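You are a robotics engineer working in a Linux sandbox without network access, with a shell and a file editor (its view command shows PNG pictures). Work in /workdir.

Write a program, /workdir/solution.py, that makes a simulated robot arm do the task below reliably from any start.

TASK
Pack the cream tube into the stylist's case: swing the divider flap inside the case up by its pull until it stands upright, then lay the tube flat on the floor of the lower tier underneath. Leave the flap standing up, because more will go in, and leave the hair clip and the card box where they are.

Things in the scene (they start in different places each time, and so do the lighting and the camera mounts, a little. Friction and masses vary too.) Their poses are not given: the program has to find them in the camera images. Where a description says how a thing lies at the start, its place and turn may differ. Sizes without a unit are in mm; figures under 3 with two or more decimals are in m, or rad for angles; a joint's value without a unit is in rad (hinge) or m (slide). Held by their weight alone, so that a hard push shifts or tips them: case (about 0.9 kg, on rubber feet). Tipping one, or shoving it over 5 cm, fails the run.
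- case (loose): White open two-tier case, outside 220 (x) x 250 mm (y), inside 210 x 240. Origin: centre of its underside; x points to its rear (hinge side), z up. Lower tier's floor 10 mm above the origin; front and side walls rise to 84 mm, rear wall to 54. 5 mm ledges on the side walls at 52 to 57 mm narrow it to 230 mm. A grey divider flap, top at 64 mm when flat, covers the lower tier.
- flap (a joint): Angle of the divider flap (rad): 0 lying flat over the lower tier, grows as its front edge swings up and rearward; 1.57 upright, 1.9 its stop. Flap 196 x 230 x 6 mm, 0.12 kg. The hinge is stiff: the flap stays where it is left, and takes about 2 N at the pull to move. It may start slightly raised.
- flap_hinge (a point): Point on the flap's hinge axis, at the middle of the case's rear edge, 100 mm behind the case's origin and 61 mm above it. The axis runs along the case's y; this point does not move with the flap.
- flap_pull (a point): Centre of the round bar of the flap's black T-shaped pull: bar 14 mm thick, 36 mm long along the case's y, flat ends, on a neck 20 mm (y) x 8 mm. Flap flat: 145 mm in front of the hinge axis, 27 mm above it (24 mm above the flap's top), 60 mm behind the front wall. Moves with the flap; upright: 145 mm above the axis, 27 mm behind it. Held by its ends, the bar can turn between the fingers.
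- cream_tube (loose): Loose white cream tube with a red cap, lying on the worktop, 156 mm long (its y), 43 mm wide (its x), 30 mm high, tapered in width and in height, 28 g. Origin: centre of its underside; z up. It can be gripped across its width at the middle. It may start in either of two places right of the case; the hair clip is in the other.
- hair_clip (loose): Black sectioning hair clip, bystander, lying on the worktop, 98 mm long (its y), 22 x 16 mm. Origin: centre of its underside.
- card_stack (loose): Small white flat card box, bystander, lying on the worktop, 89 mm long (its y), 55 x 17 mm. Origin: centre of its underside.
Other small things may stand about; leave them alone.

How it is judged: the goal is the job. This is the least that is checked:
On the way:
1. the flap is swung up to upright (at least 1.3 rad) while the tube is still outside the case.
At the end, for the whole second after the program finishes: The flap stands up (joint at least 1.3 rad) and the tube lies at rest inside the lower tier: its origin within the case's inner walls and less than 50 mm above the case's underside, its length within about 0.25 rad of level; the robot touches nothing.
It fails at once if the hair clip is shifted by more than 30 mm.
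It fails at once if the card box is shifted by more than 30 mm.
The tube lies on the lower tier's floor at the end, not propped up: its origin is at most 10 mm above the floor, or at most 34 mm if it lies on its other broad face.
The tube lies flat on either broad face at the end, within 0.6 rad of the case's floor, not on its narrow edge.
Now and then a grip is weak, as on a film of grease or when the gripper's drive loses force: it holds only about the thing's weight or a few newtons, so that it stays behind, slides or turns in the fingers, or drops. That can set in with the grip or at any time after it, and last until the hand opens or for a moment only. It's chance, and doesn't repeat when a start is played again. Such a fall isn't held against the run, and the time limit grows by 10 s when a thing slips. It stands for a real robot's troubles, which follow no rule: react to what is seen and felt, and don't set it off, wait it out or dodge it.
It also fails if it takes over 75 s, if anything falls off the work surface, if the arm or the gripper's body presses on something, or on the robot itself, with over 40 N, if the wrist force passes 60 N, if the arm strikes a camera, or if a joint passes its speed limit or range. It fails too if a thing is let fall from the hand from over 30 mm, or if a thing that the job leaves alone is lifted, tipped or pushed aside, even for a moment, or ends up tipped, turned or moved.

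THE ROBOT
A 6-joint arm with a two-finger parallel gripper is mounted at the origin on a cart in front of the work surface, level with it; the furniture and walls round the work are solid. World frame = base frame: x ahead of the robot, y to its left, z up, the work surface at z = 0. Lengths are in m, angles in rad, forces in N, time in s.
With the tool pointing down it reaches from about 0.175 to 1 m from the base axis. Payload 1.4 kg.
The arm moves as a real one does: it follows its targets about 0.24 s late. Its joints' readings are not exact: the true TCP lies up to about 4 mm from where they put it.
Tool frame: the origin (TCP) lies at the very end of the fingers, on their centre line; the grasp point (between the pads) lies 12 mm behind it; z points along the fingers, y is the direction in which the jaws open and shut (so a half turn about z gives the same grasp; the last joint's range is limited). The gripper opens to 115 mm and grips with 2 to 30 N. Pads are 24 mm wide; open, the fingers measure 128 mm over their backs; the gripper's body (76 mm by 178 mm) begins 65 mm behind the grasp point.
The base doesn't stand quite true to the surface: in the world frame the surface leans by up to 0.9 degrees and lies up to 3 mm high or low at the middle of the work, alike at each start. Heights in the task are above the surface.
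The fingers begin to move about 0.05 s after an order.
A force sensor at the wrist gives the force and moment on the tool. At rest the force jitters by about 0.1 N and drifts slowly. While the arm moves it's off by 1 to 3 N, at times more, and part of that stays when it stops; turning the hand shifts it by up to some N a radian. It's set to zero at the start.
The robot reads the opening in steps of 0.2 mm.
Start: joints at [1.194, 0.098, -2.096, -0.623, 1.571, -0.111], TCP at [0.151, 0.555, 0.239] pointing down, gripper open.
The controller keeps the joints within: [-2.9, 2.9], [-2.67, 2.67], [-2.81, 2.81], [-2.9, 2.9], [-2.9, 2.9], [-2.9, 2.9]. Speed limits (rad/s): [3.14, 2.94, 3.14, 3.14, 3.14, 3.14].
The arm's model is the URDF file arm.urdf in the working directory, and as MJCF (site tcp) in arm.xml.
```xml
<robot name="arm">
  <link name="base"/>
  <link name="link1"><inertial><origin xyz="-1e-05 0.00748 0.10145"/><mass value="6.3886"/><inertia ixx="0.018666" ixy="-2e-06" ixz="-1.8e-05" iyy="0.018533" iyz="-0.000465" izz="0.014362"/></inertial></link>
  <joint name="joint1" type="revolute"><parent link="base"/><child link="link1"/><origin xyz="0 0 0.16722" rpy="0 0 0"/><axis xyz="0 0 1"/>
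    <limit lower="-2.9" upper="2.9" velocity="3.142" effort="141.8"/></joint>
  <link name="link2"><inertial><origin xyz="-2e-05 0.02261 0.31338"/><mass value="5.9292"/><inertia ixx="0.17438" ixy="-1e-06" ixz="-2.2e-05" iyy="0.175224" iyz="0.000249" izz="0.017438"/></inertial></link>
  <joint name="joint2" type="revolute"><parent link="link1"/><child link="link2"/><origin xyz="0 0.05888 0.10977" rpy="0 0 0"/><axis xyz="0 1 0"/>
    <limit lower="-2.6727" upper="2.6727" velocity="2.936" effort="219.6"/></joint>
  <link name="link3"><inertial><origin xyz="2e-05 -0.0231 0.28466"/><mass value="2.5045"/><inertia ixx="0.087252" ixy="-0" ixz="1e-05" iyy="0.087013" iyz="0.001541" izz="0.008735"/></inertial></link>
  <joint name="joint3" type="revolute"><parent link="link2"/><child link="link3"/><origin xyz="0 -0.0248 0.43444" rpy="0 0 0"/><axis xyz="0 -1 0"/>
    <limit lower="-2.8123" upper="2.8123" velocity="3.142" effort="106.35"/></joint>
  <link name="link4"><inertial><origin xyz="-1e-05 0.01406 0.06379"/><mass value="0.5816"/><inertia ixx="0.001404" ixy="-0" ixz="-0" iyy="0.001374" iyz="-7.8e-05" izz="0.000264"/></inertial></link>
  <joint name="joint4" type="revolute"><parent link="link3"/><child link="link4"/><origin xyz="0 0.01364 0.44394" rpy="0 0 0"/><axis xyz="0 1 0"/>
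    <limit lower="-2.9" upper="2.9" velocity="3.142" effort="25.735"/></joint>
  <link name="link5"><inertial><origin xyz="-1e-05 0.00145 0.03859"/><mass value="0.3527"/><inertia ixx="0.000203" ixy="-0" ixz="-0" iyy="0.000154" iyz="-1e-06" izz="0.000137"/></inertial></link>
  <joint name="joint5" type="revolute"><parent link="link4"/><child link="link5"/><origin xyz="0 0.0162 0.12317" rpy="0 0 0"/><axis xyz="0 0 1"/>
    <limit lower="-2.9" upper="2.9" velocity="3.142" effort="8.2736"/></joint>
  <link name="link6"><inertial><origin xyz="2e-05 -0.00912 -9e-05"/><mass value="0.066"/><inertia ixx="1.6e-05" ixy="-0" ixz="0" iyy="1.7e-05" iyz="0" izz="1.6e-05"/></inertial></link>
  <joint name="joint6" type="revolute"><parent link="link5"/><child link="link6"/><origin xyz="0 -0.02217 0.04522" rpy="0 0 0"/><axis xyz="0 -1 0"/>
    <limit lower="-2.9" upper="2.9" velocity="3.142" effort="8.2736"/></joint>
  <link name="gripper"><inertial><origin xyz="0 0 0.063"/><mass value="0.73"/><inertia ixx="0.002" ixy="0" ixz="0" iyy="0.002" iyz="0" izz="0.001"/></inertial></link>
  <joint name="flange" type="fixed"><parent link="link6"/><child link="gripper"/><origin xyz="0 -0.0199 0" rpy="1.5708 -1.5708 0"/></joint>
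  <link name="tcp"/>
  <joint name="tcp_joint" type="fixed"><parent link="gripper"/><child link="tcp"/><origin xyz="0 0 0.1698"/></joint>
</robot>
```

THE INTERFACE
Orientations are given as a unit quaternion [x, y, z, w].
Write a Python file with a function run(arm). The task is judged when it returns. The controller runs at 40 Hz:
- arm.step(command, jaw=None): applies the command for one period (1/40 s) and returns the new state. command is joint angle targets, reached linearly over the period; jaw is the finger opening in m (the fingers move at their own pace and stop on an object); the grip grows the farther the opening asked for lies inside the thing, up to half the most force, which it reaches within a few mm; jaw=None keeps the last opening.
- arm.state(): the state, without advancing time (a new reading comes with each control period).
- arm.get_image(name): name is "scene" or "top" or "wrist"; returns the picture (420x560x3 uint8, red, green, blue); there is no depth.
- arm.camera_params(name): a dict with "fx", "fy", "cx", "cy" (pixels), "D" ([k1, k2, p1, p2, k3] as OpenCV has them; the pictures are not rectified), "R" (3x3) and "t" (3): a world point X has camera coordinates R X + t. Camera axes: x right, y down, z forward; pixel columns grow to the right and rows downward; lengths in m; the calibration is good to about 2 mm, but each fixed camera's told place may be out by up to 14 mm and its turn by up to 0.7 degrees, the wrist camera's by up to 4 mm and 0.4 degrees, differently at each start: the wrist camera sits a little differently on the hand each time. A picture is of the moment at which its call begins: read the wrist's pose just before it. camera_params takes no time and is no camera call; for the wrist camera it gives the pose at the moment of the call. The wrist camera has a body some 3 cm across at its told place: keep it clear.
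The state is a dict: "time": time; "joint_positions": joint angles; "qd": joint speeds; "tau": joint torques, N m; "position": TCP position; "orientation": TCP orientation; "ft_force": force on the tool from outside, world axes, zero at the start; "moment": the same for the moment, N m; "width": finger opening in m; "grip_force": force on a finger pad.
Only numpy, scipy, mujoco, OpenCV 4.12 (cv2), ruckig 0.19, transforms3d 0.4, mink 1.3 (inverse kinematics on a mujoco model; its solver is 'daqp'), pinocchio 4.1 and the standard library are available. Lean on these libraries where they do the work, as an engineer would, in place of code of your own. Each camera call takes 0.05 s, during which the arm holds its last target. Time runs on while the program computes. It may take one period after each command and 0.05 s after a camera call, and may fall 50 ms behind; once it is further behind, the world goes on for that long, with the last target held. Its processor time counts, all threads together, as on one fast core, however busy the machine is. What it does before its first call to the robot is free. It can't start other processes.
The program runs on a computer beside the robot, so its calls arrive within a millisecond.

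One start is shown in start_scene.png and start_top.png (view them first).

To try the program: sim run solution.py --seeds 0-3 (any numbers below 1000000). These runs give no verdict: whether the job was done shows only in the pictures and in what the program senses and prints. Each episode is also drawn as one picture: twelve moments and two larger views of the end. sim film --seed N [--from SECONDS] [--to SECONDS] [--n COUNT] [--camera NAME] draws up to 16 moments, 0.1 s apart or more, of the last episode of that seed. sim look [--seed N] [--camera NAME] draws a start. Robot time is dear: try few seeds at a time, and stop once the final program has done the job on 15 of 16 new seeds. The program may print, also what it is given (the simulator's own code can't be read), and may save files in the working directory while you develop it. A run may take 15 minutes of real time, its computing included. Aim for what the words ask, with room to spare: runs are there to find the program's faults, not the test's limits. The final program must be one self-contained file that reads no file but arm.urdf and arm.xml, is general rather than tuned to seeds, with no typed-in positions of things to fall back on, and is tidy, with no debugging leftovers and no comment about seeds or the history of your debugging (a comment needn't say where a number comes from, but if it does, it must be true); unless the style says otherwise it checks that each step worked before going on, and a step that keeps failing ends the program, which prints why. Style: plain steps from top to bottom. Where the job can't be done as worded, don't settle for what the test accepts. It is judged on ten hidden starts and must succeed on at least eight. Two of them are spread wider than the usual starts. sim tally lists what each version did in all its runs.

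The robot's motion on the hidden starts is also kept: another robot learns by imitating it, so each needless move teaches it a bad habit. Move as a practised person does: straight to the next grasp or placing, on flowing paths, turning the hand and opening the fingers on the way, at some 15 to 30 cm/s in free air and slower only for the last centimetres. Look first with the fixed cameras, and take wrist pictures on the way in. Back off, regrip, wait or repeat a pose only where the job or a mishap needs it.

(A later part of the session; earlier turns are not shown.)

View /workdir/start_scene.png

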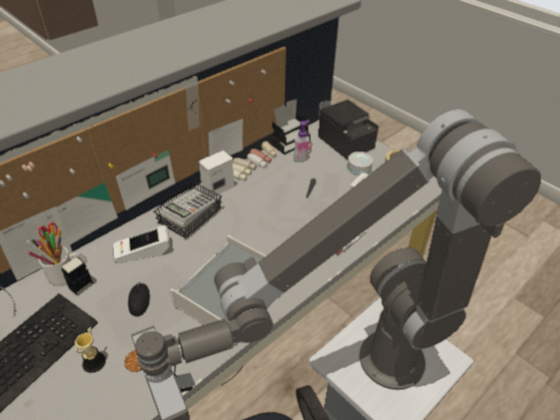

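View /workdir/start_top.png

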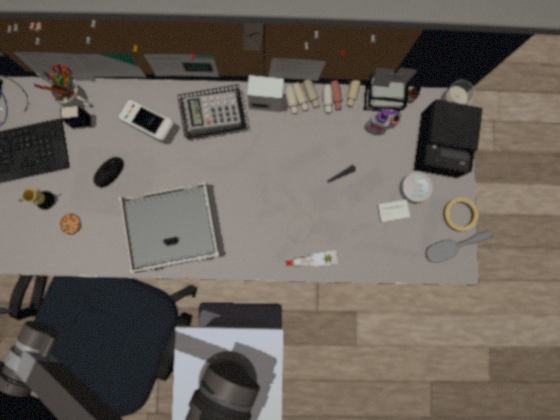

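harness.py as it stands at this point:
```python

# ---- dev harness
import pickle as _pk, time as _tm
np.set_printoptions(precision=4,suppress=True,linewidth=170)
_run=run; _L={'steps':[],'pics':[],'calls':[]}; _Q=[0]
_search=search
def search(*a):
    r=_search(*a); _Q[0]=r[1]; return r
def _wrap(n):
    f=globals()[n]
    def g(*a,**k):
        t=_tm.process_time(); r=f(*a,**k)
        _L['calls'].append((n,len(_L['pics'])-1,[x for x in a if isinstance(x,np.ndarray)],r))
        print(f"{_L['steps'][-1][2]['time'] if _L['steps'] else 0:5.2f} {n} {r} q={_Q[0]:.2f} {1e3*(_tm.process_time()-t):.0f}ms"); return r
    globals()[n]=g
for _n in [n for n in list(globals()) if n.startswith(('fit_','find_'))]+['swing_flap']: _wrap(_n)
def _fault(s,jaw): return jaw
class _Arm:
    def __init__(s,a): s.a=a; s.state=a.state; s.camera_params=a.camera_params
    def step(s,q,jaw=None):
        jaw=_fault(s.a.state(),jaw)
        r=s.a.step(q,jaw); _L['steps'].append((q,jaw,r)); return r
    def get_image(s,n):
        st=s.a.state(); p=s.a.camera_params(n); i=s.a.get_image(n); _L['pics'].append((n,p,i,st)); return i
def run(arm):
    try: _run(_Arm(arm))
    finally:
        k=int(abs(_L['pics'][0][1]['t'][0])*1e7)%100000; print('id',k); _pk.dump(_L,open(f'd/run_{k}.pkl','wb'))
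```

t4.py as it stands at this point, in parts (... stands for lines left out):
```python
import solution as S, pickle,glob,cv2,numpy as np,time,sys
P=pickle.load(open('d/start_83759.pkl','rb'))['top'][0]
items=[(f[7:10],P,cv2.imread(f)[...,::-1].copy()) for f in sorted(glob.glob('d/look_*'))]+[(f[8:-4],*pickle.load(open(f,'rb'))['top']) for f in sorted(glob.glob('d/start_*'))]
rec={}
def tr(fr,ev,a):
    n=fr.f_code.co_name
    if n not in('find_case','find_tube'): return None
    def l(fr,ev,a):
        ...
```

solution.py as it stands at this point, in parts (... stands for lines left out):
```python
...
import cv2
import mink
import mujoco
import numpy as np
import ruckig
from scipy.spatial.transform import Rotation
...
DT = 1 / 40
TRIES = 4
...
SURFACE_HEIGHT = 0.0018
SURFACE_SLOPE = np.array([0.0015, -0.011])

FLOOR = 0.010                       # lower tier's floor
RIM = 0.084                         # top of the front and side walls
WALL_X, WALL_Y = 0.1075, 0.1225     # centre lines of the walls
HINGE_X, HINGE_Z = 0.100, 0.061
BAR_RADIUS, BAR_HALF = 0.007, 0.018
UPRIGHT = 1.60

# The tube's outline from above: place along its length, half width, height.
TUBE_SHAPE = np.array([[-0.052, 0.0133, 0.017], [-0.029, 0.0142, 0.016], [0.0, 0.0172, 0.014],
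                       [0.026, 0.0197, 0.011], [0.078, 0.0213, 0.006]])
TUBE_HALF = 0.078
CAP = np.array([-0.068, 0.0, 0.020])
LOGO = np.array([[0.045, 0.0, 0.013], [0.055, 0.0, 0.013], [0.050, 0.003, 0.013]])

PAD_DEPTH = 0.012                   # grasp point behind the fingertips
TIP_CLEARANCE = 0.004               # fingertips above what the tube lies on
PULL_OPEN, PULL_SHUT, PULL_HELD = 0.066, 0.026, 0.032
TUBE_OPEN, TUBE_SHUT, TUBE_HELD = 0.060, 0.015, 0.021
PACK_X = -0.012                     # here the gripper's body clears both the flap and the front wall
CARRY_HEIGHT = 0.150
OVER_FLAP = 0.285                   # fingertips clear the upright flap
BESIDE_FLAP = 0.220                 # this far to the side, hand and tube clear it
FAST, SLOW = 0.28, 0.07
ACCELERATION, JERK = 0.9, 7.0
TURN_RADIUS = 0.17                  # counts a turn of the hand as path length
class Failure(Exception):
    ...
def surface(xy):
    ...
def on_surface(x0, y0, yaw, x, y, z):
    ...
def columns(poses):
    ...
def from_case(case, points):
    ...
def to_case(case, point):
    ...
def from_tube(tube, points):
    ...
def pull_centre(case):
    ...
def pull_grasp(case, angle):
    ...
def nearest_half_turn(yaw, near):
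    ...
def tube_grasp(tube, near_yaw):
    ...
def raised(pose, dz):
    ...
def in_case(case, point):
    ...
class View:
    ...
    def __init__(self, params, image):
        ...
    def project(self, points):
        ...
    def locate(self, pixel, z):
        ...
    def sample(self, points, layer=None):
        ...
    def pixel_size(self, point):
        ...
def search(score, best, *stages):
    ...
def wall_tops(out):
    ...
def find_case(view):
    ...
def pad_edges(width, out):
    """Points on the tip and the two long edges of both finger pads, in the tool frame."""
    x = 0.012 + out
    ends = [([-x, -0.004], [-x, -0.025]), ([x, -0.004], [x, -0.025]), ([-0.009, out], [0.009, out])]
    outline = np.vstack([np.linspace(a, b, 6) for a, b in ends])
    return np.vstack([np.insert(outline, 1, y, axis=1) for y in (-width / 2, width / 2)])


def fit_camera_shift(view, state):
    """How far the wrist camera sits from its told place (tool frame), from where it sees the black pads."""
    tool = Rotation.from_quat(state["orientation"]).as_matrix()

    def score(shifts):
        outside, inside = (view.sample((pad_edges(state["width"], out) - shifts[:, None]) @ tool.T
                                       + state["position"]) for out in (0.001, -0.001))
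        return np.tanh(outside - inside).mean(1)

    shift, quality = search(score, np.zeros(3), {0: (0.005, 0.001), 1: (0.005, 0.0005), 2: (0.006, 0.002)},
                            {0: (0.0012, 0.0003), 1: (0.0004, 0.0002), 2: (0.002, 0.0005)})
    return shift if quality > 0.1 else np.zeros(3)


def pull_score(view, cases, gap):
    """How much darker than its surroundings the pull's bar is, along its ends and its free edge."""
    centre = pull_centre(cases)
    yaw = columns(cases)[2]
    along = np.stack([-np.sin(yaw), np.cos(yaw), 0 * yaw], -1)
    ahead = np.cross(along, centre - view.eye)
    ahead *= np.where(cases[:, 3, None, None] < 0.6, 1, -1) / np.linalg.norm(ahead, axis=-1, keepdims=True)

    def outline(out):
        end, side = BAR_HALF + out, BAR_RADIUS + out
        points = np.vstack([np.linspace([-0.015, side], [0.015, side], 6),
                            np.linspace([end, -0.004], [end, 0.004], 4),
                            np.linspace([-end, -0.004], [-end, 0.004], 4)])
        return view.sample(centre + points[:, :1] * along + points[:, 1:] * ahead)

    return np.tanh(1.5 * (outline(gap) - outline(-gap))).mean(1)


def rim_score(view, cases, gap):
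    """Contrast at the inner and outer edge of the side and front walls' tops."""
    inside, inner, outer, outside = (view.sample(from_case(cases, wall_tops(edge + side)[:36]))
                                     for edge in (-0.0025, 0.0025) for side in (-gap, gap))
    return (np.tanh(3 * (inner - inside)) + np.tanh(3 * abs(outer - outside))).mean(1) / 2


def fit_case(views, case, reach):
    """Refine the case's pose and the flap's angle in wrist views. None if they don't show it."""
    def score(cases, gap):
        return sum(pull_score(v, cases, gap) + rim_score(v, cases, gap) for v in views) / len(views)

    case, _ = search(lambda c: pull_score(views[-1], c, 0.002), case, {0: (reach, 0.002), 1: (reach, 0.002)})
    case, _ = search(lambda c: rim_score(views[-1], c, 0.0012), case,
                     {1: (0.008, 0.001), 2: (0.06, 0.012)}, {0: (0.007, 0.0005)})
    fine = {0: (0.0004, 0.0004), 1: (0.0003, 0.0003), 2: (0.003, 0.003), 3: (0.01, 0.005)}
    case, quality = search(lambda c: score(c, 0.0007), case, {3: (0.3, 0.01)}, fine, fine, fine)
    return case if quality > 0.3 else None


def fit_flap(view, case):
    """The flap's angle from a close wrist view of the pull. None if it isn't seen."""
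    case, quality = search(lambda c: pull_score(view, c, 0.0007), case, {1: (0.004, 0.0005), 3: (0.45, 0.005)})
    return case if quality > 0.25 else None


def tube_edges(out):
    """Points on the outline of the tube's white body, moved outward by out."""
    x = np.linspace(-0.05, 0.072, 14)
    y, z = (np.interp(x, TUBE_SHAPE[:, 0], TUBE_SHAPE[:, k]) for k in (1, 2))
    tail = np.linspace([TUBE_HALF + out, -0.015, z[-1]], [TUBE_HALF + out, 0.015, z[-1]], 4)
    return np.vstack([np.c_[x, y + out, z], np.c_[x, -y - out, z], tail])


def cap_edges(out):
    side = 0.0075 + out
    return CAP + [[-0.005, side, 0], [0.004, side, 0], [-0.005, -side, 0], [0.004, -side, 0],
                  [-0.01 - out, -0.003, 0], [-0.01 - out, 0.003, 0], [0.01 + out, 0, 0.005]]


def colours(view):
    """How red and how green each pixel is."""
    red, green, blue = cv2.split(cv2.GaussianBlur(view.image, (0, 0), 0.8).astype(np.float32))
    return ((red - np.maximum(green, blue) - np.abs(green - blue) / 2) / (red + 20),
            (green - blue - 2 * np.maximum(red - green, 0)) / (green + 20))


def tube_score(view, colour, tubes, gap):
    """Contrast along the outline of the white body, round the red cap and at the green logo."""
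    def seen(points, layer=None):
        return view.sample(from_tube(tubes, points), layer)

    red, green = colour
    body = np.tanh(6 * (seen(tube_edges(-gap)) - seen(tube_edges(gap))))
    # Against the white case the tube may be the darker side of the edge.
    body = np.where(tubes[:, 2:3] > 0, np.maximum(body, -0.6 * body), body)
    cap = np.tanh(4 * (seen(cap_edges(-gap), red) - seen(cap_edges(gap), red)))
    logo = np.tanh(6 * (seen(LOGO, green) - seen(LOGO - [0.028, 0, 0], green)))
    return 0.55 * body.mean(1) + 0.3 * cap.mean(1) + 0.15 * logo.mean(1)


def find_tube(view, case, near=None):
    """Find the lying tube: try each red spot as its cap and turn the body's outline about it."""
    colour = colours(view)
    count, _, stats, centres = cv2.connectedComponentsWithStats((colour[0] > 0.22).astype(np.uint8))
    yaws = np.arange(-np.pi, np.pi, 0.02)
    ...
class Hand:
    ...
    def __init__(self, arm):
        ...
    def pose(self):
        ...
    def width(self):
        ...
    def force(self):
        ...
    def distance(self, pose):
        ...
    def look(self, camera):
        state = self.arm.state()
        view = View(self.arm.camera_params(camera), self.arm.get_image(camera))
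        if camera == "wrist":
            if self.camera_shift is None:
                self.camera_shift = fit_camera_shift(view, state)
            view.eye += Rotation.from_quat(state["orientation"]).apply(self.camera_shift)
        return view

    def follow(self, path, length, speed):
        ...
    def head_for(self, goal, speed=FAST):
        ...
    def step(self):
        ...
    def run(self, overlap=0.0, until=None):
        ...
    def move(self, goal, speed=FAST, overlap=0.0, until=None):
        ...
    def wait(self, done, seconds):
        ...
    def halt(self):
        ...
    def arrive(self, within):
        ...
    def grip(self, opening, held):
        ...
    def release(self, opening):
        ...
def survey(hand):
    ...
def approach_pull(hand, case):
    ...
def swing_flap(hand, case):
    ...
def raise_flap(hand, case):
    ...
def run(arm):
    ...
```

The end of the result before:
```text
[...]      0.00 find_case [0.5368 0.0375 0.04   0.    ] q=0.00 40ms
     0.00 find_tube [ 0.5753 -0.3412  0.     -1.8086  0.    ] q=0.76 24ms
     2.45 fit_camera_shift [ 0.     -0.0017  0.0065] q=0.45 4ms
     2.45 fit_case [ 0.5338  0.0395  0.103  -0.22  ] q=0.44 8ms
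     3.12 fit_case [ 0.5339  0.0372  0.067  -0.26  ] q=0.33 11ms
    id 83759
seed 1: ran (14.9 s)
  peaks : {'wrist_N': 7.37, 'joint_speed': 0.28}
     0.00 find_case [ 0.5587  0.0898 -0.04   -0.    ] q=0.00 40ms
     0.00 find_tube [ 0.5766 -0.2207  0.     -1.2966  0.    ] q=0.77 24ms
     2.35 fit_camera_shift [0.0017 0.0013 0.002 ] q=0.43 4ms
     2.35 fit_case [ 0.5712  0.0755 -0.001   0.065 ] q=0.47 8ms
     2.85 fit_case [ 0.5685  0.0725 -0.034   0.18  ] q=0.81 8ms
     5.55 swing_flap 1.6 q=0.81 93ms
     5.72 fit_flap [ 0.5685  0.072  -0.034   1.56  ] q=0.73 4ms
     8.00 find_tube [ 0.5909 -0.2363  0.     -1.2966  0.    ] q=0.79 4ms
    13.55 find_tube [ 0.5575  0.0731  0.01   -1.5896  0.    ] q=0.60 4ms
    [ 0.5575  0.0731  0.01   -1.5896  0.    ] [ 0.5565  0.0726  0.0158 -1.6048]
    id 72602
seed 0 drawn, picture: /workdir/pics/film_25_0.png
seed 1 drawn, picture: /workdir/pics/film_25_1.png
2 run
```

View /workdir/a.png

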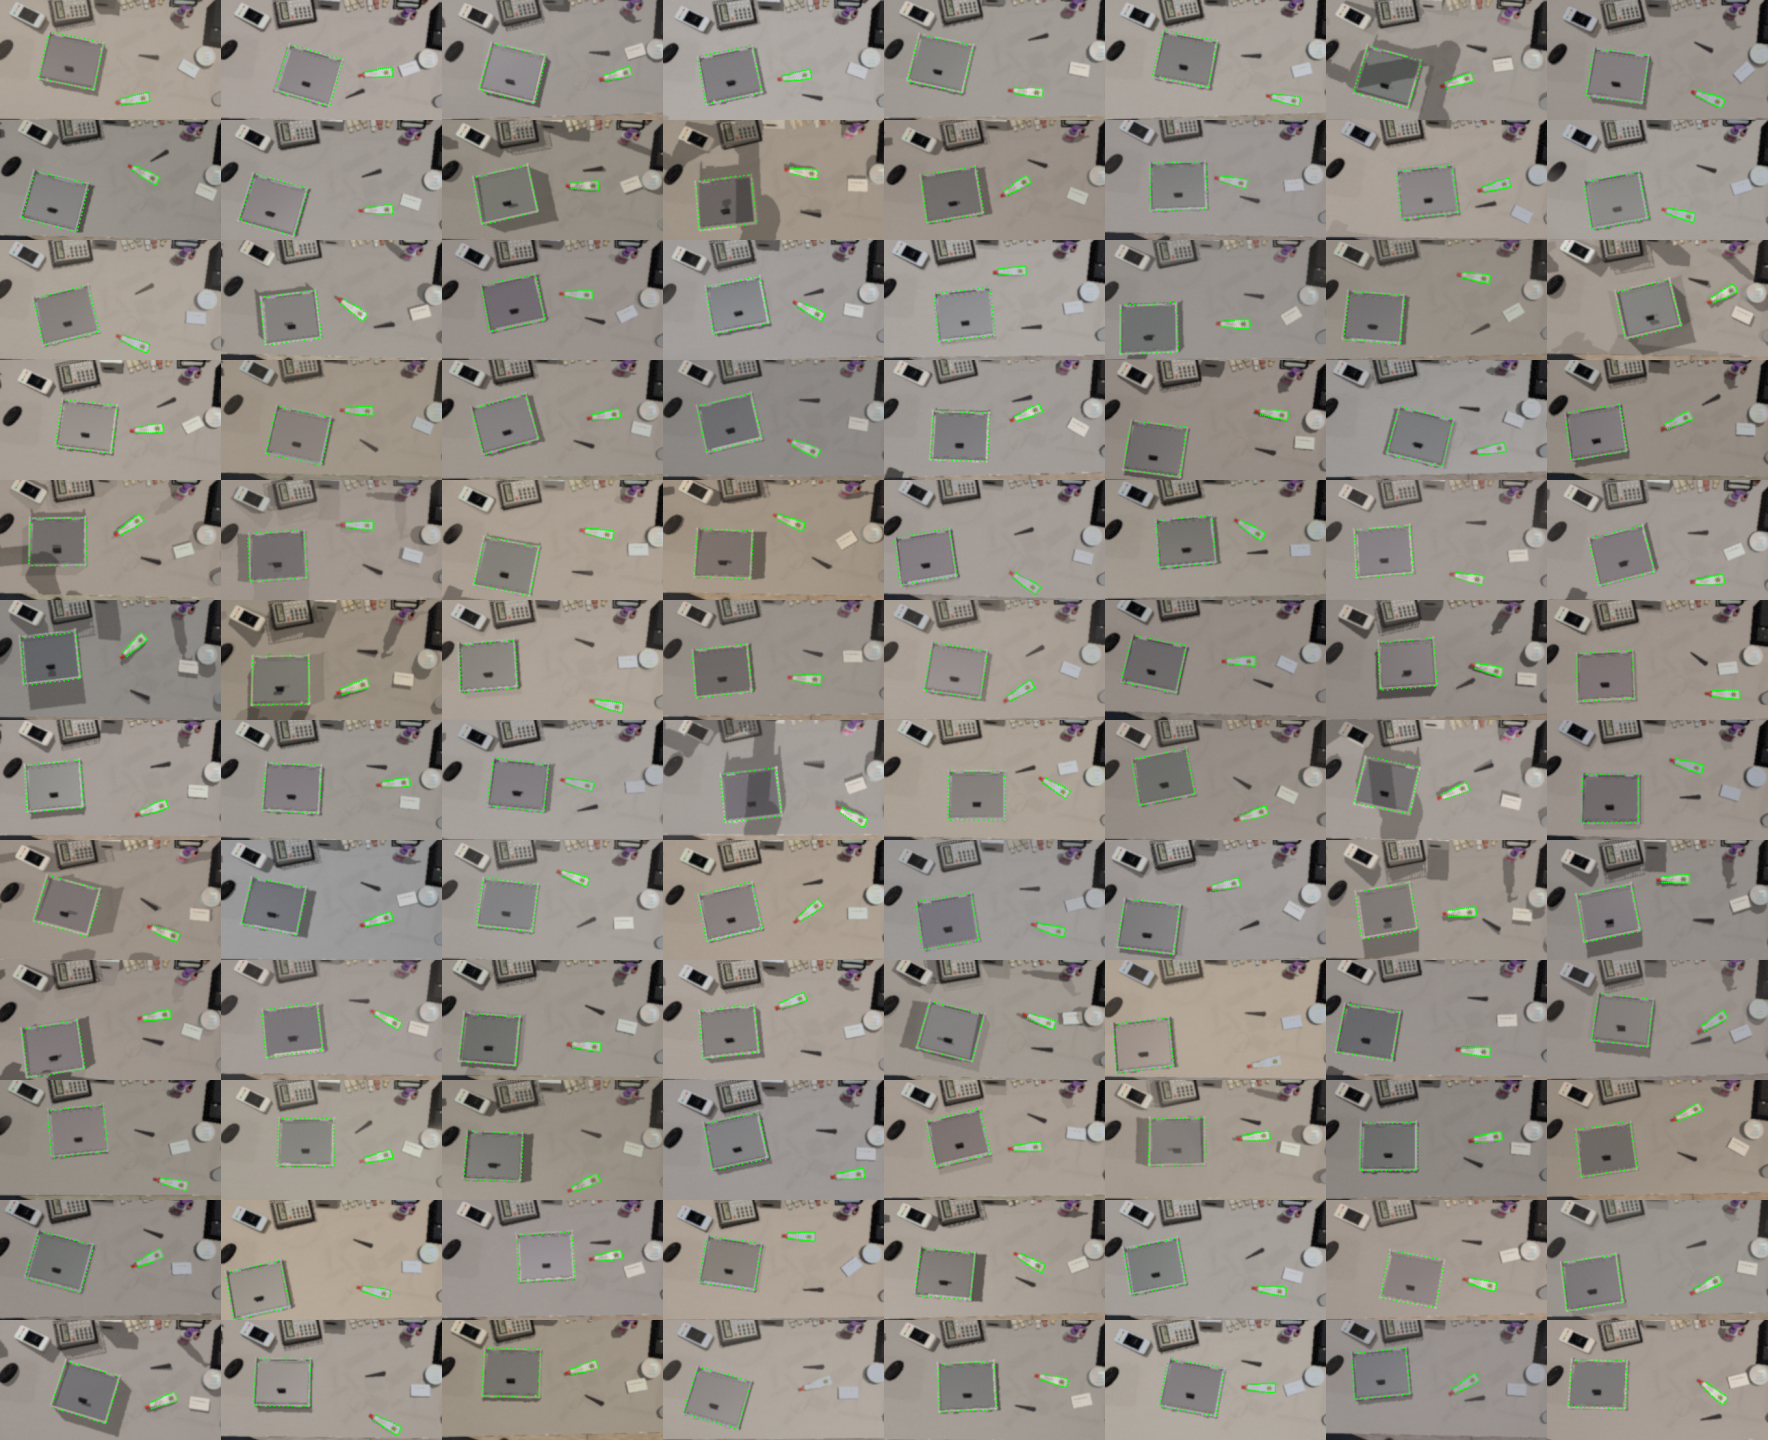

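```bash
cd /workdir; cat > show.py <<'E'
import solution as S,pickle,sys,cv2,numpy as np
from scipy.spatial.transform import Rotation
I=[]
for k in sys.argv[1:]:
    L=pickle.load(open(f'd/run_{k}.pkl','rb'));sh=np.zeros(3)
    for i,(n,p,im,st) in enumerate(L['pics']):
        if i==0: continue
        v=S.View(p,im);im=im.copy()
        for c in L['calls']:
            if c[0]=='fit_camera_shift': sh=c[3]
        if n=='wrist': v.eye+=Rotation.from_quat(st['orientation']).apply(sh)
        for c in L['calls']:
            r=c[3]
            if c[1]!=i or not isinstance(r,np.ndarray) or len(r)<4: continue
            X=np.vstack([S.from_case(r,S.wall_tops(0)),S.pull_centre(r)]) if len(r)==4 else S.from_tube(r,np.vstack([S.tube_edges(0),S.cap_edges(0)]))
            for q in v.project(X): cv2.circle(im,tuple(np.round(q).astype(int).tolist()),1,(0,255,0),-1)
        cv2.putText(im,f"{k} {st['time']:.2f}",(5,15),0,.5,(0,255,255));I.append(im)
while len(I)%3:I.append(0*im)
cv2.imwrite('a.png',np.vstack([np.hstack(I[i:i+3]) for i in range(0,len(I),3)])[...,::-1])
E
cat > tr.py <<'E'
import pickle,sys,numpy as np
np.set_printoptions(precision=4,suppress=True,linewidth=170)
L=pickle.load(open(f'd/run_{sys.argv[1]}.pkl','rb'))['steps'];a,b,n=map(float,sys.argv[2:5])
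for i in range(1,len(L),int(n)):
    s=L[i][2];p=L[i-1][2]
    if a<s['time']<b: print(f"{s['time']:.2f}",s['position'],f"v={np.linalg.norm(s['position']-p['position'])/(s['time']-p['time']):.2f}",s['ft_force'].round(1),round(s['width'],4),round(s['grip_force'],1))
E
python3 show.py 83759 72602; python3 tr.py 72602 2 14 4
```

View /workdir/a.png

View /workdir/pics/film_25_1.png

```text
2.10 [0.428  0.2015 0.2383] v=0.28 [-0.4  0.5 -0.3] 0.0661 0.0
2.20 [0.4452 0.1796 0.2384] v=0.28 [ 0.5  1.1 -1.2] 0.0661 0.0
2.30 [0.4626 0.1578 0.238 ] v=0.28 [0.7 0.5 0.5] 0.0661 0.0
2.45 [0.4866 0.1278 0.2317] v=0.23 [-0.1 -1.2  0.5] 0.0661 0.0
2.55 [0.4971 0.1134 0.2232] v=0.18 [-0.3  0.3 -0.4] 0.0661 0.0
2.65 [0.5056 0.1029 0.2122] v=0.18 [-0.1  0.2  1. ] 0.0661 0.0
2.75 [0.5131 0.0952 0.1963] v=0.21 [-0.3 -0.2  1.8] 0.0661 0.0
2.85 [0.5185 0.0889 0.174 ] v=0.25 [ 0.1 -0.1  0.3] 0.0661 0.0
3.00 [0.5227 0.0815 0.1406] v=0.19 [-1.1 -0.3 -0.9] 0.0661 0.0
3.10 [0.5247 0.0785 0.1279] v=0.10 [-0.5 -0.1 -0.6] 0.0661 0.0
3.20 [0.527  0.0769 0.1205] v=0.07 [ 0.2  0.1 -0.4] 0.0661 0.0
3.30 [0.5285 0.0761 0.114 ] v=0.07 [-0.5  0.3 -0.2] 0.0661 0.0
3.40 [0.5293 0.0756 0.1086] v=0.05 [-0.3 -0.1  0.1] 0.0661 0.0
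3.50 [0.5298 0.0754 0.1058] v=0.02 [-0.4  0.4 -0.3] 0.0626 0.0
3.60 [0.5303 0.0753 0.1049] v=0.01 [-0.1  0.4 -0.4] 0.0489 0.0
3.70 [0.5306 0.0749 0.1045] v=0.01 [-1.8 -0.9  0.7] 0.0359 15.0
3.80 [0.5304 0.0748 0.104 ] v=0.00 [-3.5 -0.7  1.5] 0.0359 15.0
3.90 [0.5304 0.0749 0.1039] v=0.00 [-4.5 -1.   1.7] 0.0359 15.0
4.00 [0.5306 0.0748 0.1048] v=0.02 [-2.  -1.  -2.2] 0.0359 15.0
4.10 [0.5331 0.0749 0.1105] v=0.09 [-4.1 -1.  -2.7] 0.0359 15.0
4.20 [0.5398 0.075  0.122 ] v=0.15 [-4.  -1.  -1.7] 0.0359 15.0
4.30 [0.5484 0.075  0.1348] v=0.16 [-3.2 -0.4 -1.4] 0.0359 15.0
4.40 [0.5582 0.0748 0.1469] v=0.16 [-4.4 -0.3  0.3] 0.0359 15.0
4.50 [0.5691 0.0746 0.1582] v=0.16 [-4.4 -0.3  0.6] 0.0359 15.0
4.60 [0.5814 0.0742 0.169 ] v=0.17 [-0.2 -1.4 -3.2] 0.0359 15.0
4.70 [0.5946 0.0738 0.1784] v=0.16 [-2.  -2.1 -2.4] 0.0359 15.0
4.80 [0.6088 0.0733 0.1861] v=0.16 [-3.3 -1.7  0.2] 0.0359 15.0
4.90 [0.6236 0.0728 0.1923] v=0.16 [-3.7 -1.6  0.6] 0.0359 15.0
5.00 [0.6391 0.0723 0.1969] v=0.16 [-4.1 -2.5  2.1] 0.0359 15.0
5.10 [0.6549 0.0717 0.1998] v=0.16 [-3.1 -1.7  2.2] 0.0359 15.0
5.20 [0.6707 0.0711 0.2011] v=0.16 [-3.  -2.2  2.9] 0.0359 15.0
5.30 [0.6845 0.0705 0.2008] v=0.12 [-2.5 -2.7  3.6] 0.0359 15.0
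5.40 [0.6934 0.0702 0.1999] v=0.07 [-1.6 -3.   6.5] 0.0359 15.0
5.50 [0.6977 0.07   0.1993] v=0.03 [-1.6 -2.9  6.6] 0.0359 15.0
5.60 [0.6994 0.0699 0.199 ] v=0.01 [-1.9 -2.4  5.8] 0.0359 15.0
5.70 [0.699  0.0703 0.1972] v=0.02 [-0.8 -0.1 -0.4] 0.0457 0.0
5.85 [0.6988 0.0702 0.1955] v=0.01 [-0.5  0.   0. ] 0.064 0.0
5.95 [0.699  0.0702 0.1955] v=0.00 [-0.8  0.2 -0. ] 0.0657 0.0
6.05 [0.6989 0.0701 0.1973] v=0.04 [-0.2 -0.3 -0.3] 0.0661 0.0
6.15 [0.6999 0.0701 0.2081] v=0.15 [-0.2  0.5 -1.1] 0.0661 0.0
6.25 [0.703  0.0701 0.2289] v=0.23 [-0.4  1.   0.5] 0.0609 0.0
6.35 [0.7055 0.0695 0.252 ] v=0.22 [-0.9  0.4 -0.2] 0.0602 0.0
6.45 [0.705  0.0649 0.2695] v=0.16 [0.4 0.6 0.1] 0.06 0.0
6.55 [0.7004 0.0538 0.2787] v=0.16 [-0.4  1.8  1. ] 0.06 0.0
6.65 [0.6926 0.0365 0.2824] v=0.21 [-0.4 -0.3  0.2] 0.06 0.0
6.75 [0.6827 0.0148 0.2838] v=0.25 [0.2 0.4 0.5] 0.06 0.0
6.85 [ 0.6719 -0.009   0.2846] v=0.27 [-0.6  1.1 -0.9] 0.06 0.0
6.95 [ 0.661  -0.0338  0.2851] v=0.27 [-2.4  0.8  0.5] 0.06 0.0
7.05 [ 0.6498 -0.059   0.2854] v=0.28 [ 0.4  0.6 -0.5] 0.06 0.0
7.15 [ 0.6386 -0.0842  0.2854] v=0.27 [-1.   2.4  0.2] 0.06 0.0
7.25 [ 0.6282 -0.1081  0.2842] v=0.25 [-0.7 -0.1 -0.1] 0.06 0.0
7.35 [ 0.6192 -0.1292  0.279 ] v=0.23 [-2.1 -0.4  1. ] 0.06 0.0
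7.45 [ 0.6116 -0.1468  0.2682] v=0.22 [-0.2  0.4  2. ] 0.06 0.0
7.55 [ 0.6052 -0.1614  0.2507] v=0.25 [-1.3 -0.6  0.6] 0.06 0.0
7.65 [ 0.5993 -0.1743  0.2282] v=0.27 [-1.2 -0.5  0.5] 0.06 0.0
7.75 [ 0.5938 -0.1864  0.2041] v=0.28 [-1.2 -0.8  1.4] 0.06 0.0
7.85 [ 0.5888 -0.1977  0.1798] v=0.27 [-1.7  1.4 -0. ] 0.06 0.0
7.95 [ 0.5846 -0.2072  0.156 ] v=0.26 [0.5 0.7 0.9] 0.06 0.0
8.10 [ 0.5799 -0.2159  0.1223] v=0.21 [-1.4  0.7  0.1] 0.06 0.0
8.20 [ 0.5782 -0.2185  0.1057] v=0.15 [-0.7  1.7 -0.7] 0.06 0.0
8.30 [ 0.5787 -0.2206  0.0918] v=0.15 [-1.2  1.4  1.2] 0.06 0.0
8.40 [ 0.5802 -0.2233  0.0756] v=0.17 [-0.2  0.7  0.5] 0.06 0.0
8.50 [ 0.5833 -0.2274  0.0599] v=0.16 [-0.5  0.6 -0.5] 0.06 0.0
8.60 [ 0.5869 -0.2315  0.0473] v=0.13 [-0.9  1.5 -0.6] 0.06 0.0
8.70 [ 0.5892 -0.234   0.0374] v=0.09 [-0.4  0.4 -0.5] 0.06 0.0
8.80 [ 0.5902 -0.2352  0.029 ] v=0.08 [-0.4  0.3 -0. ] 0.06 0.0
8.90 [ 0.5906 -0.2357  0.0216] v=0.07 [-0.9  0.2 -0.5] 0.06 0.0
9.00 [ 0.5906 -0.2359  0.0154] v=0.05 [-0.6  0.4 -0.4] 0.06 0.0
9.10 [ 0.5906 -0.236   0.012 ] v=0.02 [-0.5  0.3 -0.1] 0.06 0.0
9.20 [ 0.5909 -0.2362  0.0109] v=0.01 [-0.4  0.6  0.4] 0.0501 0.0
9.30 [ 0.5911 -0.2363  0.0106] v=0.00 [-0.5  0.8  0.2] 0.035 0.0
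9.40 [ 0.5914 -0.2365  0.0106] v=0.00 [-1.2  1.2  2.4] 0.0337 15.0
9.50 [ 0.5915 -0.2365  0.0106] v=0.00 [-1.1  1.2  2.9] 0.0337 15.0
9.60 [ 0.591  -0.2363  0.0108] v=0.02 [-0.6  0.9 -0.4] 0.0337 15.0
9.70 [ 0.5901 -0.2359  0.016 ] v=0.08 [-0.2  0.6 -0.6] 0.0337 15.0
9.80 [ 0.59   -0.2359  0.0298] v=0.17 [-0.5  0.   0.5] 0.0337 15.0
9.90 [ 0.5907 -0.2363  0.0509] v=0.23 [-0.7  0.3 -0.8] 0.0337 15.0
10.00 [ 0.5911 -0.2365  0.0758] v=0.25 [ 0.3  1.1 -0.5] 0.0337 15.0
10.10 [ 0.5912 -0.2365  0.1017] v=0.26 [ 0.8  0.5 -0.1] 0.0337 15.0
10.20 [ 0.5909 -0.2348  0.1255] v=0.22 [-0.5  0.6  1.1] 0.0337 15.0
10.30 [ 0.5893 -0.2276  0.1435] v=0.18 [ 1.3 -1.   0.6] 0.0337 15.0
10.40 [ 0.5843 -0.213   0.1529] v=0.20 [ 0.2 -0.1 -0.1] 0.0337 15.0
10.50 [ 0.5767 -0.1921  0.1558] v=0.24 [ 0.6  0.1 -0.6] 0.0337 15.0
10.60 [ 0.5684 -0.1683  0.1561] v=0.25 [ 1.   0.6 -0.5] 0.0337 15.0
10.70 [ 0.5615 -0.1436  0.1559] v=0.26 [-0.9  0.1  0.6] 0.0337 15.0
10.80 [ 0.5567 -0.1185  0.1555] v=0.26 [-1.6  1.8 -0.6] 0.0337 15.0
10.90 [ 0.5544 -0.0927  0.1552] v=0.26 [-0.7  1.1  0.6] 0.0337 15.0
11.00 [ 0.554  -0.0661  0.1548] v=0.27 [-0.6 -0.5  0.2] 0.0337 15.0
11.10 [ 0.5544 -0.0388  0.1544] v=0.27 [-0.9  0.4  0.2] 0.0337 15.0
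11.20 [ 0.5551 -0.0113  0.1541] v=0.27 [-0.9  1.   0.3] 0.0337 15.0
11.30 [0.5557 0.0152 0.1537] v=0.26 [-1.   1.9  0.4] 0.0337 15.0
11.40 [0.5567 0.0377 0.1505] v=0.21 [-0.   0.8 -0.8] 0.0337 15.0
11.50 [0.5581 0.0539 0.1414] v=0.18 [-0.6  1.   0.2] 0.0337 15.0
11.65 [0.5586 0.066  0.1147] v=0.21 [-0.7  0.1 -0.1] 0.0337 15.0
11.75 [0.558  0.0691 0.0955] v=0.19 [-0.5  0.4  0.2] 0.0337 15.0
11.85 [0.5582 0.0705 0.0762] v=0.19 [-1.1  0.8  0.9] 0.0337 15.0
11.95 [0.5576 0.071  0.0581] v=0.17 [0.2 0.5 0.2] 0.0337 15.0
12.05 [0.5565 0.0713 0.0438] v=0.13 [ 0.2  0.6 -0.5] 0.0337 15.0
12.15 [0.5561 0.0715 0.0342] v=0.08 [-0.4  0.8 -0.7] 0.0337 15.0
12.25 [0.5567 0.0719 0.0278] v=0.06 [-0.6  1.  -0. ] 0.0337 15.0
12.35 [0.557  0.0722 0.0227] v=0.05 [-0.1  0.5 -0.5] 0.0337 15.0
12.45 [0.5567 0.0724 0.0192] v=0.03 [-0.5  0.7  0.1] 0.0337 15.0
12.55 [0.5566 0.0725 0.0176] v=0.01 [-0.4  0.8  0.4] 0.0337 15.0
12.65 [0.557  0.0726 0.0174] v=0.00 [-0.5  1.   0.6] 0.0371 0.0
12.75 [0.5569 0.0726 0.0169] v=0.00 [-0.8  0.7  0.5] 0.0509 0.0
12.85 [0.5567 0.0726 0.0165] v=0.00 [-0.5  0.9  0.3] 0.0589 0.0
12.95 [0.5567 0.0726 0.0165] v=0.00 [-0.5  1.   0.4] 0.0598 0.0
13.05 [0.5561 0.0726 0.0191] v=0.05 [-0.7  1.  -0.3] 0.06 0.0
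13.15 [0.5557 0.0726 0.0288] v=0.13 [-0.7  1.4  0. ] 0.06 0.0
13.25 [0.5561 0.0726 0.0461] v=0.20 [ 0.6  1.8 -0.1] 0.06 0.0
13.35 [0.557  0.0726 0.0681] v=0.23 [ 0.3  0.5 -0.5] 0.06 0.0
13.45 [0.5574 0.0726 0.0902] v=0.21 [-1.  -0.3  0.7] 0.06 0.0
13.55 [0.558  0.0726 0.1082] v=0.16 [-0.6  1.1  1.1] 0.06 0.0
```

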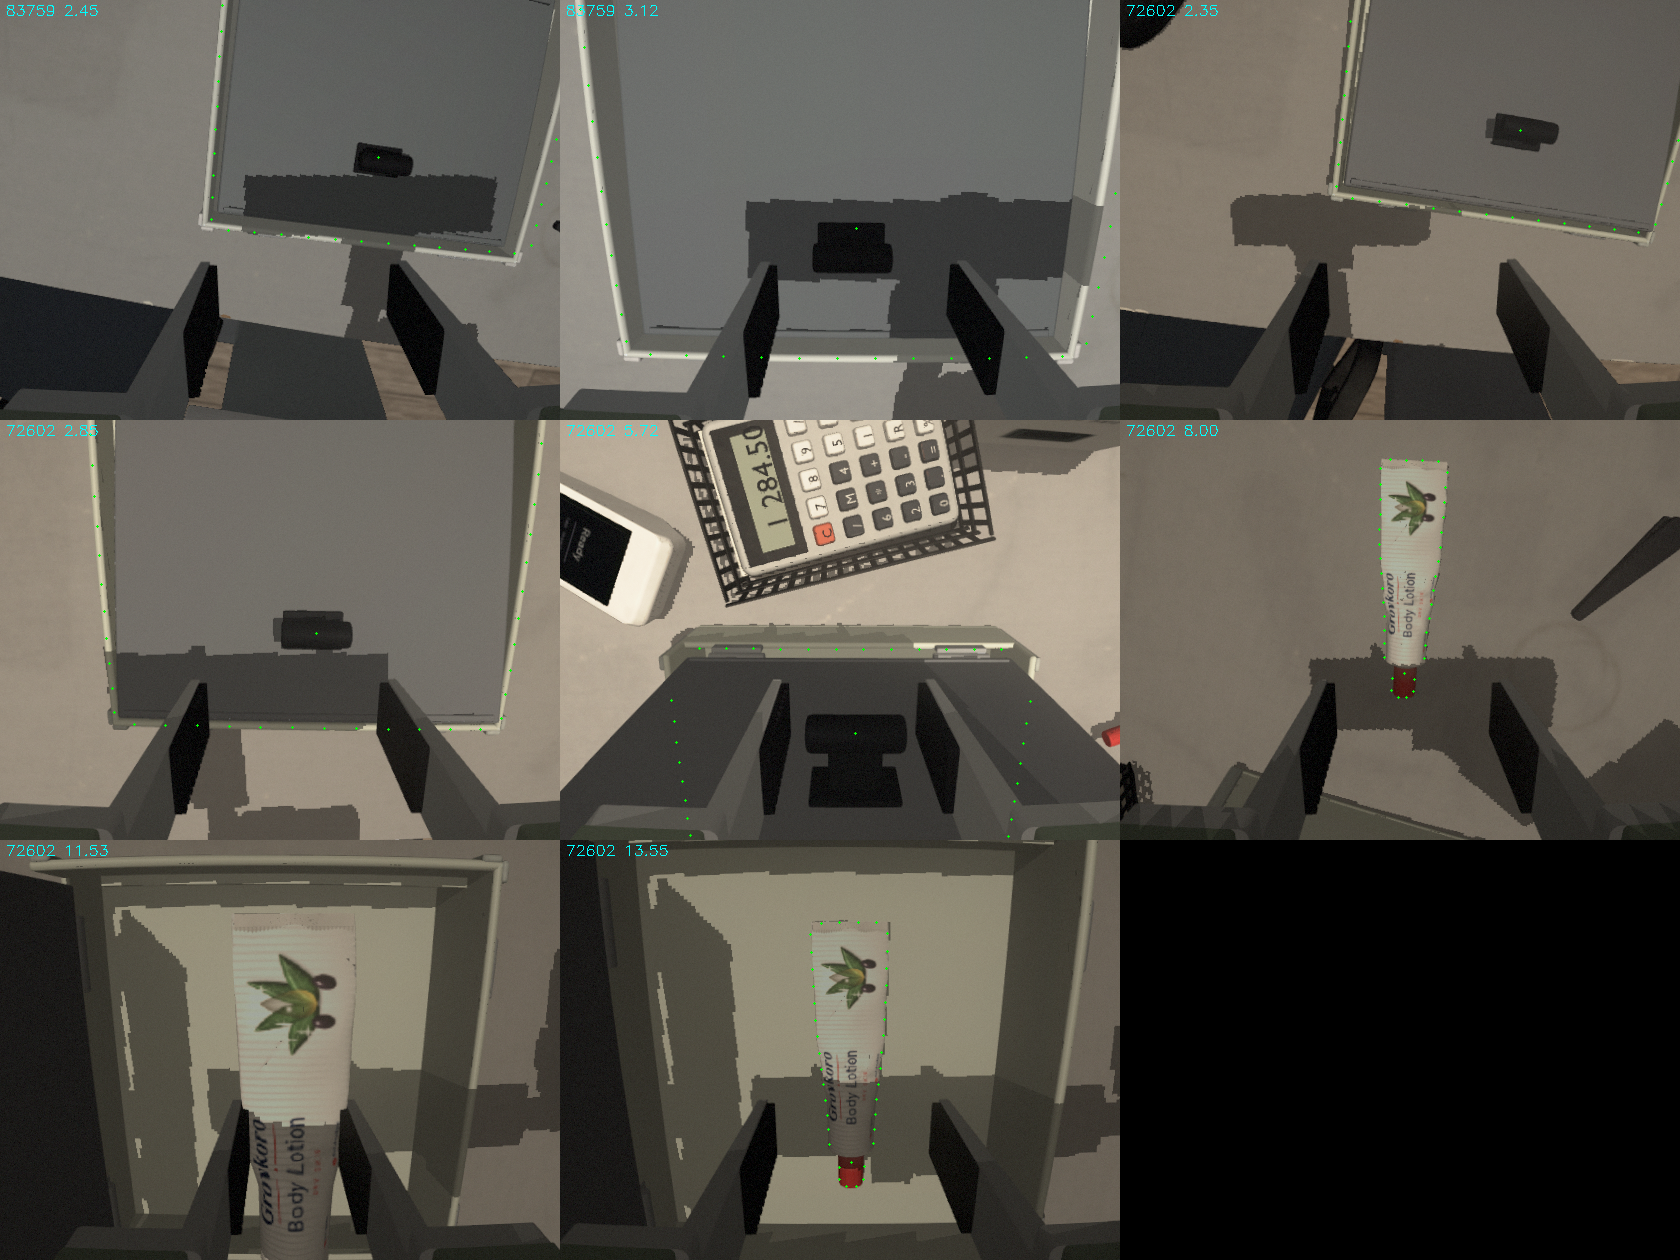

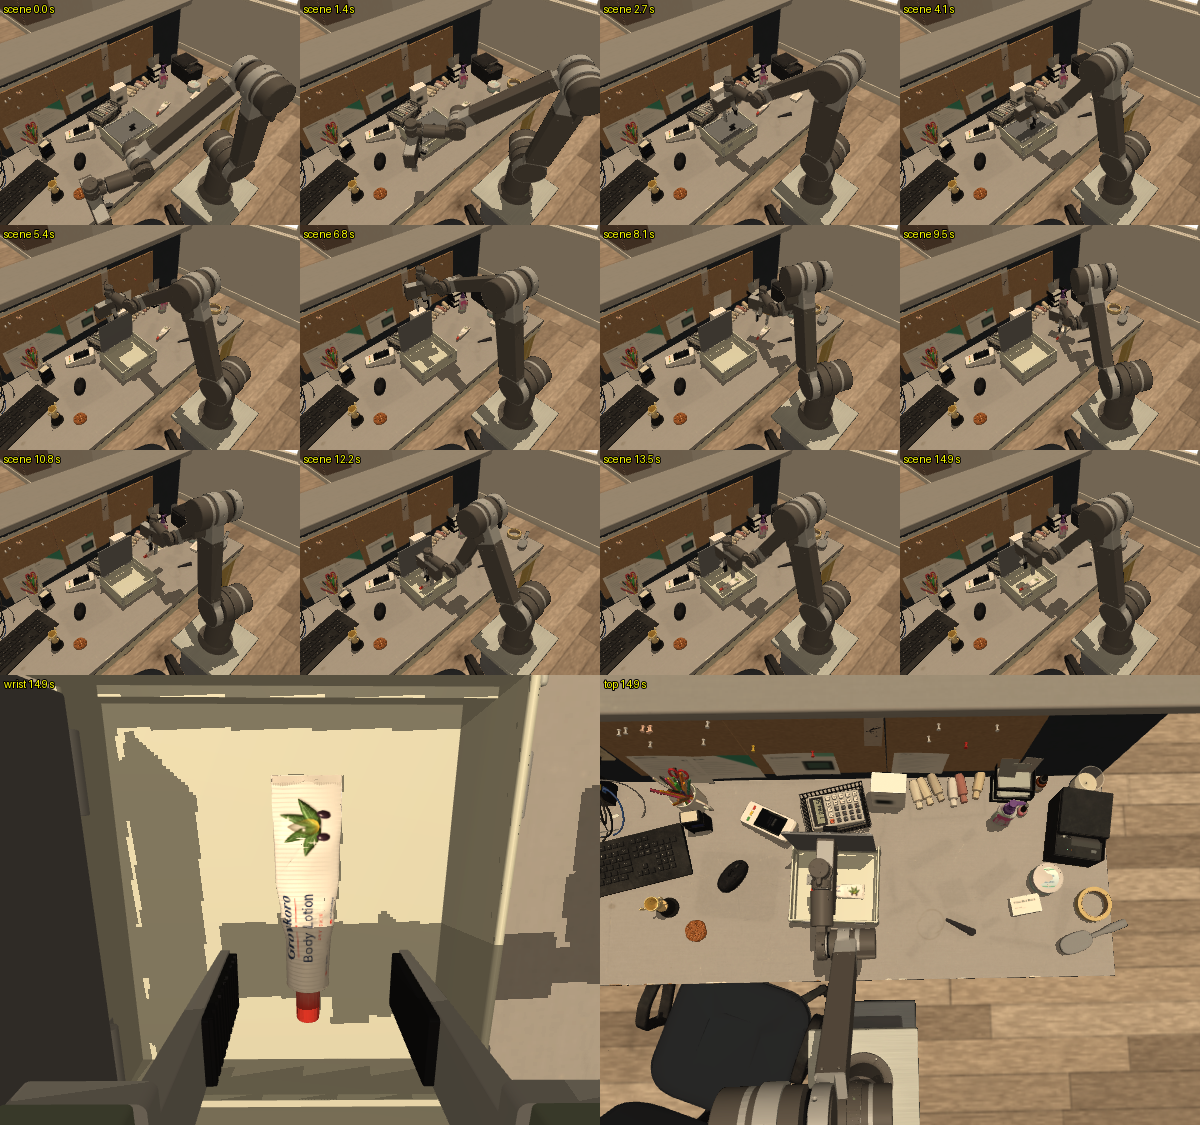

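```bash
cd /workdir; python3 - <<'E'
s=open('solution.py').read()
a=s.index('def fit_camera_shift');b=s.index('def tube_edges')
s=s[:a]+'''def fit_camera_shift(view, state):
    """How far the wrist camera sits from its told place along the jaws, from where it sees the black pads."""
    tool = Rotation.from_quat(state["orientation"]).as_matrix()

    def score(shifts):
        outside, inside = (view.sample((pad_edges(state["width"], out) - shifts[:, None]) @ tool.T
                                       + state["position"]) for out in (0.001, -0.001))
        return np.tanh(outside - inside).mean(1)

    shift, quality = search(score, np.zeros(3), {0: (0.005, 0.001), 1: (0.004, 0.0005), 2: (0.008, 0.002)},
                            {0: (0.0012, 0.0003), 1: (0.0004, 0.0002), 2: (0.002, 0.0005)})
    return shift * [0, quality > 0.1, 0]


def pull_score(view, cases, gap, lift=0.0):
    """How much darker than their surroundings the pull's bar and foot plate are along their outlines."""
    centre = pull_centre(cases) + lift
    _, _, yaw, angle = columns(cases)
    along = np.stack([-np.sin(yaw), np.cos(yaw), 0 * yaw], -1)
    normal = np.stack([np.cos(yaw) * np.sin(angle), np.sin(yaw) * np.sin(angle), np.cos(angle)], -1)

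    def contrast(middle, facing, half_length, half_width):
        across = np.cross(along, facing)
        across /= np.linalg.norm(across, axis=-1, keepdims=True)
        outside, inside = (view.sample(middle + (half_length + out) * RECTANGLE[:, :1] * along
                                       + (half_width + out) * RECTANGLE[:, 1:] * across) for out in (gap, -gap))
        return np.tanh(2 * (outside - inside)).mean(1)

    return (0.6 * contrast(centre, centre - view.eye, BAR_HALF, BAR_RADIUS)
            + 0.4 * contrast(centre - 0.0225 * normal, normal, 0.016, 0.011))


def rim_score(view, cases, gap, lift=0.0, walls=slice(0, 36)):
    """Contrast at the inner and outer edge of the walls' tops."""
    inside, inner, outer, outside = (view.sample(from_case(cases, wall_tops(edge + side)[walls]) + lift)
                                     for edge in (-0.0025, 0.0025) for side in (-gap, gap))
    return (np.tanh(4 * (inner - inside)) + np.tanh(4 * abs(outer - outside))).mean(1) / 2


def varied(case, changes):
    """The case changed by [forward, sideways, yaw, flap angle, lift]. The lift stands for the camera's height error."""
    c, s = np.cos(case[2]), np.sin(case[2])
    return (case + np.c_[changes[:, :2] @ [[c, s], [-s, c]], changes[:, 2:4]],
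            changes[:, None, 4:] * [0, 0, 1])


def refine_case(views, case):
    """Fit the walls and the pull together in wrist views, from a pose that is nearly right."""
    def score(changes):
        cases, lift = varied(case, changes)
        return np.mean([pull_score(v, cases, 0.0007, lift) + rim_score(v, cases, 0.0007, lift) for v in views], 0)

    sides = {1: (0.001, 0.0005), 2: (0.006, 0.003), 4: (0.003, 0.001)}
    front = {0: (0.0012, 0.0004), 3: (0.042, 0.006)}
    change, quality = search(score, np.zeros(5), sides, front, sides, front)
    case = varied(case, change[None])[0][0]
    return np.r_[case[:3], max(case[3], 0.0)], quality


def fit_case(view, rough):
    """Find the case in a wrist view near its rough pose: side walls first, then front wall and pull."""
    offsets, yaws = np.arange(-0.04, 0.04, 0.001), np.arange(-0.09, 0.095, 0.015)
    changes = np.stack(np.meshgrid(0, offsets, yaws, 0, 0, indexing="ij"), -1).reshape(-1, 5)
    cases, _ = varied(np.r_[rough[:3], 0.24], changes)
    sides = rim_score(view, cases, 0.0015, walls=slice(0, 24)).reshape(len(offsets), -1)
    peaks, _ = find_peaks(sides.max(1), distance=3)
    best, best_score = rough, -np.inf
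    for k in sorted(peaks, key=lambda k: -sides[k].max())[:3]:
        start = cases[k * len(yaws) + sides[k].argmax()]
        row, _ = varied(start, np.outer(offsets, [1, 0, 0, 0, 0]))
        rims = rim_score(view, row, 0.0012)
        for angle in np.arange(0, 0.5, 0.035):
            row[:, 3] = angle
            scores = rims + pull_score(view, row, 0.0012)
            if scores.max() > best_score:
                best, best_score = row[scores.argmax()].copy(), scores.max()
    case, quality = refine_case([view], best)
    return case if quality > 0.45 else None


def fit_flap(view, case):
    """The flap's angle from a close wrist view of the pull. None if it isn't seen."""
    def score(changes, gap):
        cases, lift = varied(case, changes)
        return pull_score(view, cases, gap, lift) * (cases[:, 3] > -0.02)

    change, _ = search(lambda c: score(c, 0.0015), np.zeros(5), {0: (0.006, 0.002), 1: (0.003, 0.0015), 3: (0.4, 0.01)})
    change, quality = search(lambda c: score(c, 0.0006), change,
                             {0: (0.003, 0.0005), 1: (0.001, 0.0005), 3: (0.06, 0.005)})
    return varied(case, change[None])[0][0] if quality > 0.12 else None


'''+s[b:]
s=s.replace("from scipy.spatial","from scipy.signal import find_peaks\nfrom scipy.spatial")
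s=s.replace("UPRIGHT = 1.60\n","""UPRIGHT = 1.60
RECTANGLE = np.array([point for side in (-1, 1) for k in (-0.7, -0.25, 0.25, 0.7) for point in ([side, k], [k, side])])
""")
open('solution.py','w').write(s)
E
cat > t5.py <<'E'
import solution as S,pickle,glob,numpy as np,time
np.set_printoptions(precision=4,suppress=True,linewidth=170)
for f in sorted(glob.glob('d/run_*')):
    P=pickle.load(open(f,'rb'))['pics'];V=[S.View(*p[1:3]) for p in P[:4]]
    c=S.find_case(V[0]);t=time.time();a=S.fit_case(V[1],c);t=time.time()-t
    print(f,a,round(t,3),S.refine_case(V[1:2],a)[1],S.refine_case(V[1:3],a),S.fit_flap(V[3],np.r_[a[:3],1.6]) if len(V)>3 else '')
for f in sorted(glob.glob('d/hov_*')):
    o=pickle.load(open(f,'rb'));c=S.find_case(S.View(*o['top']))
    r=[S.fit_case(S.View(*o[k]),c) for k in('c1','cm','c2')];print(f,r,S.fit_flap(S.View(*o['c2']),r[0]))
E
python3 t5.py
cat > t6.py <<'E'
import solution as S, pickle,glob,cv2,numpy as np
np.set_printoptions(precision=2,suppress=True,linewidth=170)
P=pickle.load(open('d/start_83759.pkl','rb'))['top'][0]
items=[(P,cv2.imread(f)[...,::-1].copy()) for f in sorted(glob.glob('d/look_*'))]+[pickle.load(open(f,'rb'))['top'] for f in sorted(glob.glob('d/start_*'))]
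R=[];se=S.search
def s2(*a):
    t,q=se(*a);red,gr=S.colours(v);T=t[None];f=lambda p,l=None:v.sample(S.from_tube(T,p),l)
    b=f(S.tube_edges(-.004))-f(S.tube_edges(.004))
    R.append([*t[:2],q,np.tanh(6*b).mean(),np.tanh(15*b).mean(),f([S.CAP],red)[0,0],np.tanh(4*(f(S.cap_edges(-.004),red)-f(S.cap_edges(.004),red))).mean(),(f(S.LOGO,gr)-f(S.LOGO-[.028,0,0],gr)).mean(),f(S.tube_edges(-.006)).mean()-np.median(v.light)]);return t,q
S.search=s2
for p,im in items: v=S.View(p,im);S.find_tube(v,np.array([0,0,0,0.]))
R=np.array(R);T=(R[:,0]<.73)&(R[:,0]>.3)&(R[:,1]<0)&(R[:,1]>-.55);print(T.sum(),(~T).sum())
print(np.quantile(R[T],[0,.05,.5,1],axis=0));F=R[~T];print(np.quantile(F,[.5,.95,1],axis=0));print(F[np.argsort(-F[:,2])[:60:6]])
E
python3 t6.py
```

```text
d/run_72602.pkl [ 0.5665  0.0746 -0.034   0.175 ] 0.032 0.9283644 (array([ 0.5665,  0.0741, -0.031 ,  0.181 ]), np.float32(0.99236786)) [ 0.5749  0.0728 -0.034   1.5   ]
d/run_83759.pkl [0.5301 0.0395 0.064  0.093 ] 0.031 1.0176415 (array([0.5302, 0.039 , 0.067 , 0.087 ]), np.float32(0.9844017)) 
d/hov_24388.pkl [array([ 0.5623, -0.0586,  0.055 ,  0.035 ]), array([ 0.5619, -0.0586,  0.058 ,  0.033 ]), array([ 0.5623, -0.0586,  0.058 ,  0.033 ])] [ 0.5629 -0.059   0.055   0.075 ]
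d/hov_30099.pkl [array([ 0.4834,  0.1244, -0.117 ,  0.134 ]), array([ 0.484 ,  0.1248, -0.117 ,  0.186 ]), array([ 0.484 ,  0.1248, -0.117 ,  0.204 ])] [ 0.4839  0.1243 -0.117   0.149 ]
d/hov_72602.pkl [array([ 0.5665,  0.0745, -0.034 ,  0.222 ]), array([ 0.5661,  0.0741, -0.034 ,  0.204 ]), array([ 0.5667,  0.074 , -0.037 ,  0.21  ])] [ 0.5665  0.074  -0.034   0.207 ]
d/hov_83759.pkl [array([0.5297, 0.0395, 0.067 , 0.087 ]), array([0.5299, 0.0386, 0.064 , 0.092 ]), array([0.5307, 0.0391, 0.064 , 0.144 ])] [0.5298 0.0385 0.067  0.107 ]
96 506
[[ 0.37 -0.43  0.53  0.27  0.58  0.37  0.75  0.18  0.27]
 [ 0.38 -0.37  0.57  0.34  0.68  0.45  0.81  0.23  0.29]
 [ 0.53 -0.24  0.73  0.62  0.93  0.55  0.88  0.28  0.33]
 [ 0.71 -0.12  0.87  0.85  0.99  0.59  0.92  0.4   0.37]]
[[ 0.9  -0.3   0.47  0.49  0.56  0.32  0.51  0.02 -0.08]
 [ 1.    0.64  0.57  0.64  0.69  0.55  0.78  0.38  0.12]
 [ 1.02  0.68  0.62  0.68  0.76  0.61  0.83  0.63  0.2 ]]
[[ 0.89 -0.61  0.62  0.63  0.7   0.29  0.5   0.16  0.07]
 [ 0.88 -0.63  0.59  0.62  0.69  0.29  0.53  0.1   0.08]
 [ 0.91 -0.59  0.58  0.6   0.66  0.29  0.51  0.1   0.1 ]
 [ 0.88 -0.61  0.57  0.63  0.68  0.32  0.56  0.05  0.09]
 [ 0.9  -0.6   0.57  0.61  0.67  0.3   0.53  0.07  0.09]
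 [ 0.89 -0.6   0.56  0.65  0.7   0.29  0.5   0.04  0.1 ]
 [ 0.88 -0.59  0.56  0.65  0.7   0.23  0.45  0.06  0.07]
 [ 0.9  -0.62  0.55  0.65  0.69  0.3   0.53  0.02  0.08]
 [ 0.87 -0.59  0.54  0.63  0.69  0.25  0.47  0.05  0.06]
 [ 0.88 -0.61  0.54  0.61  0.66  0.26  0.48  0.06  0.11]]
```

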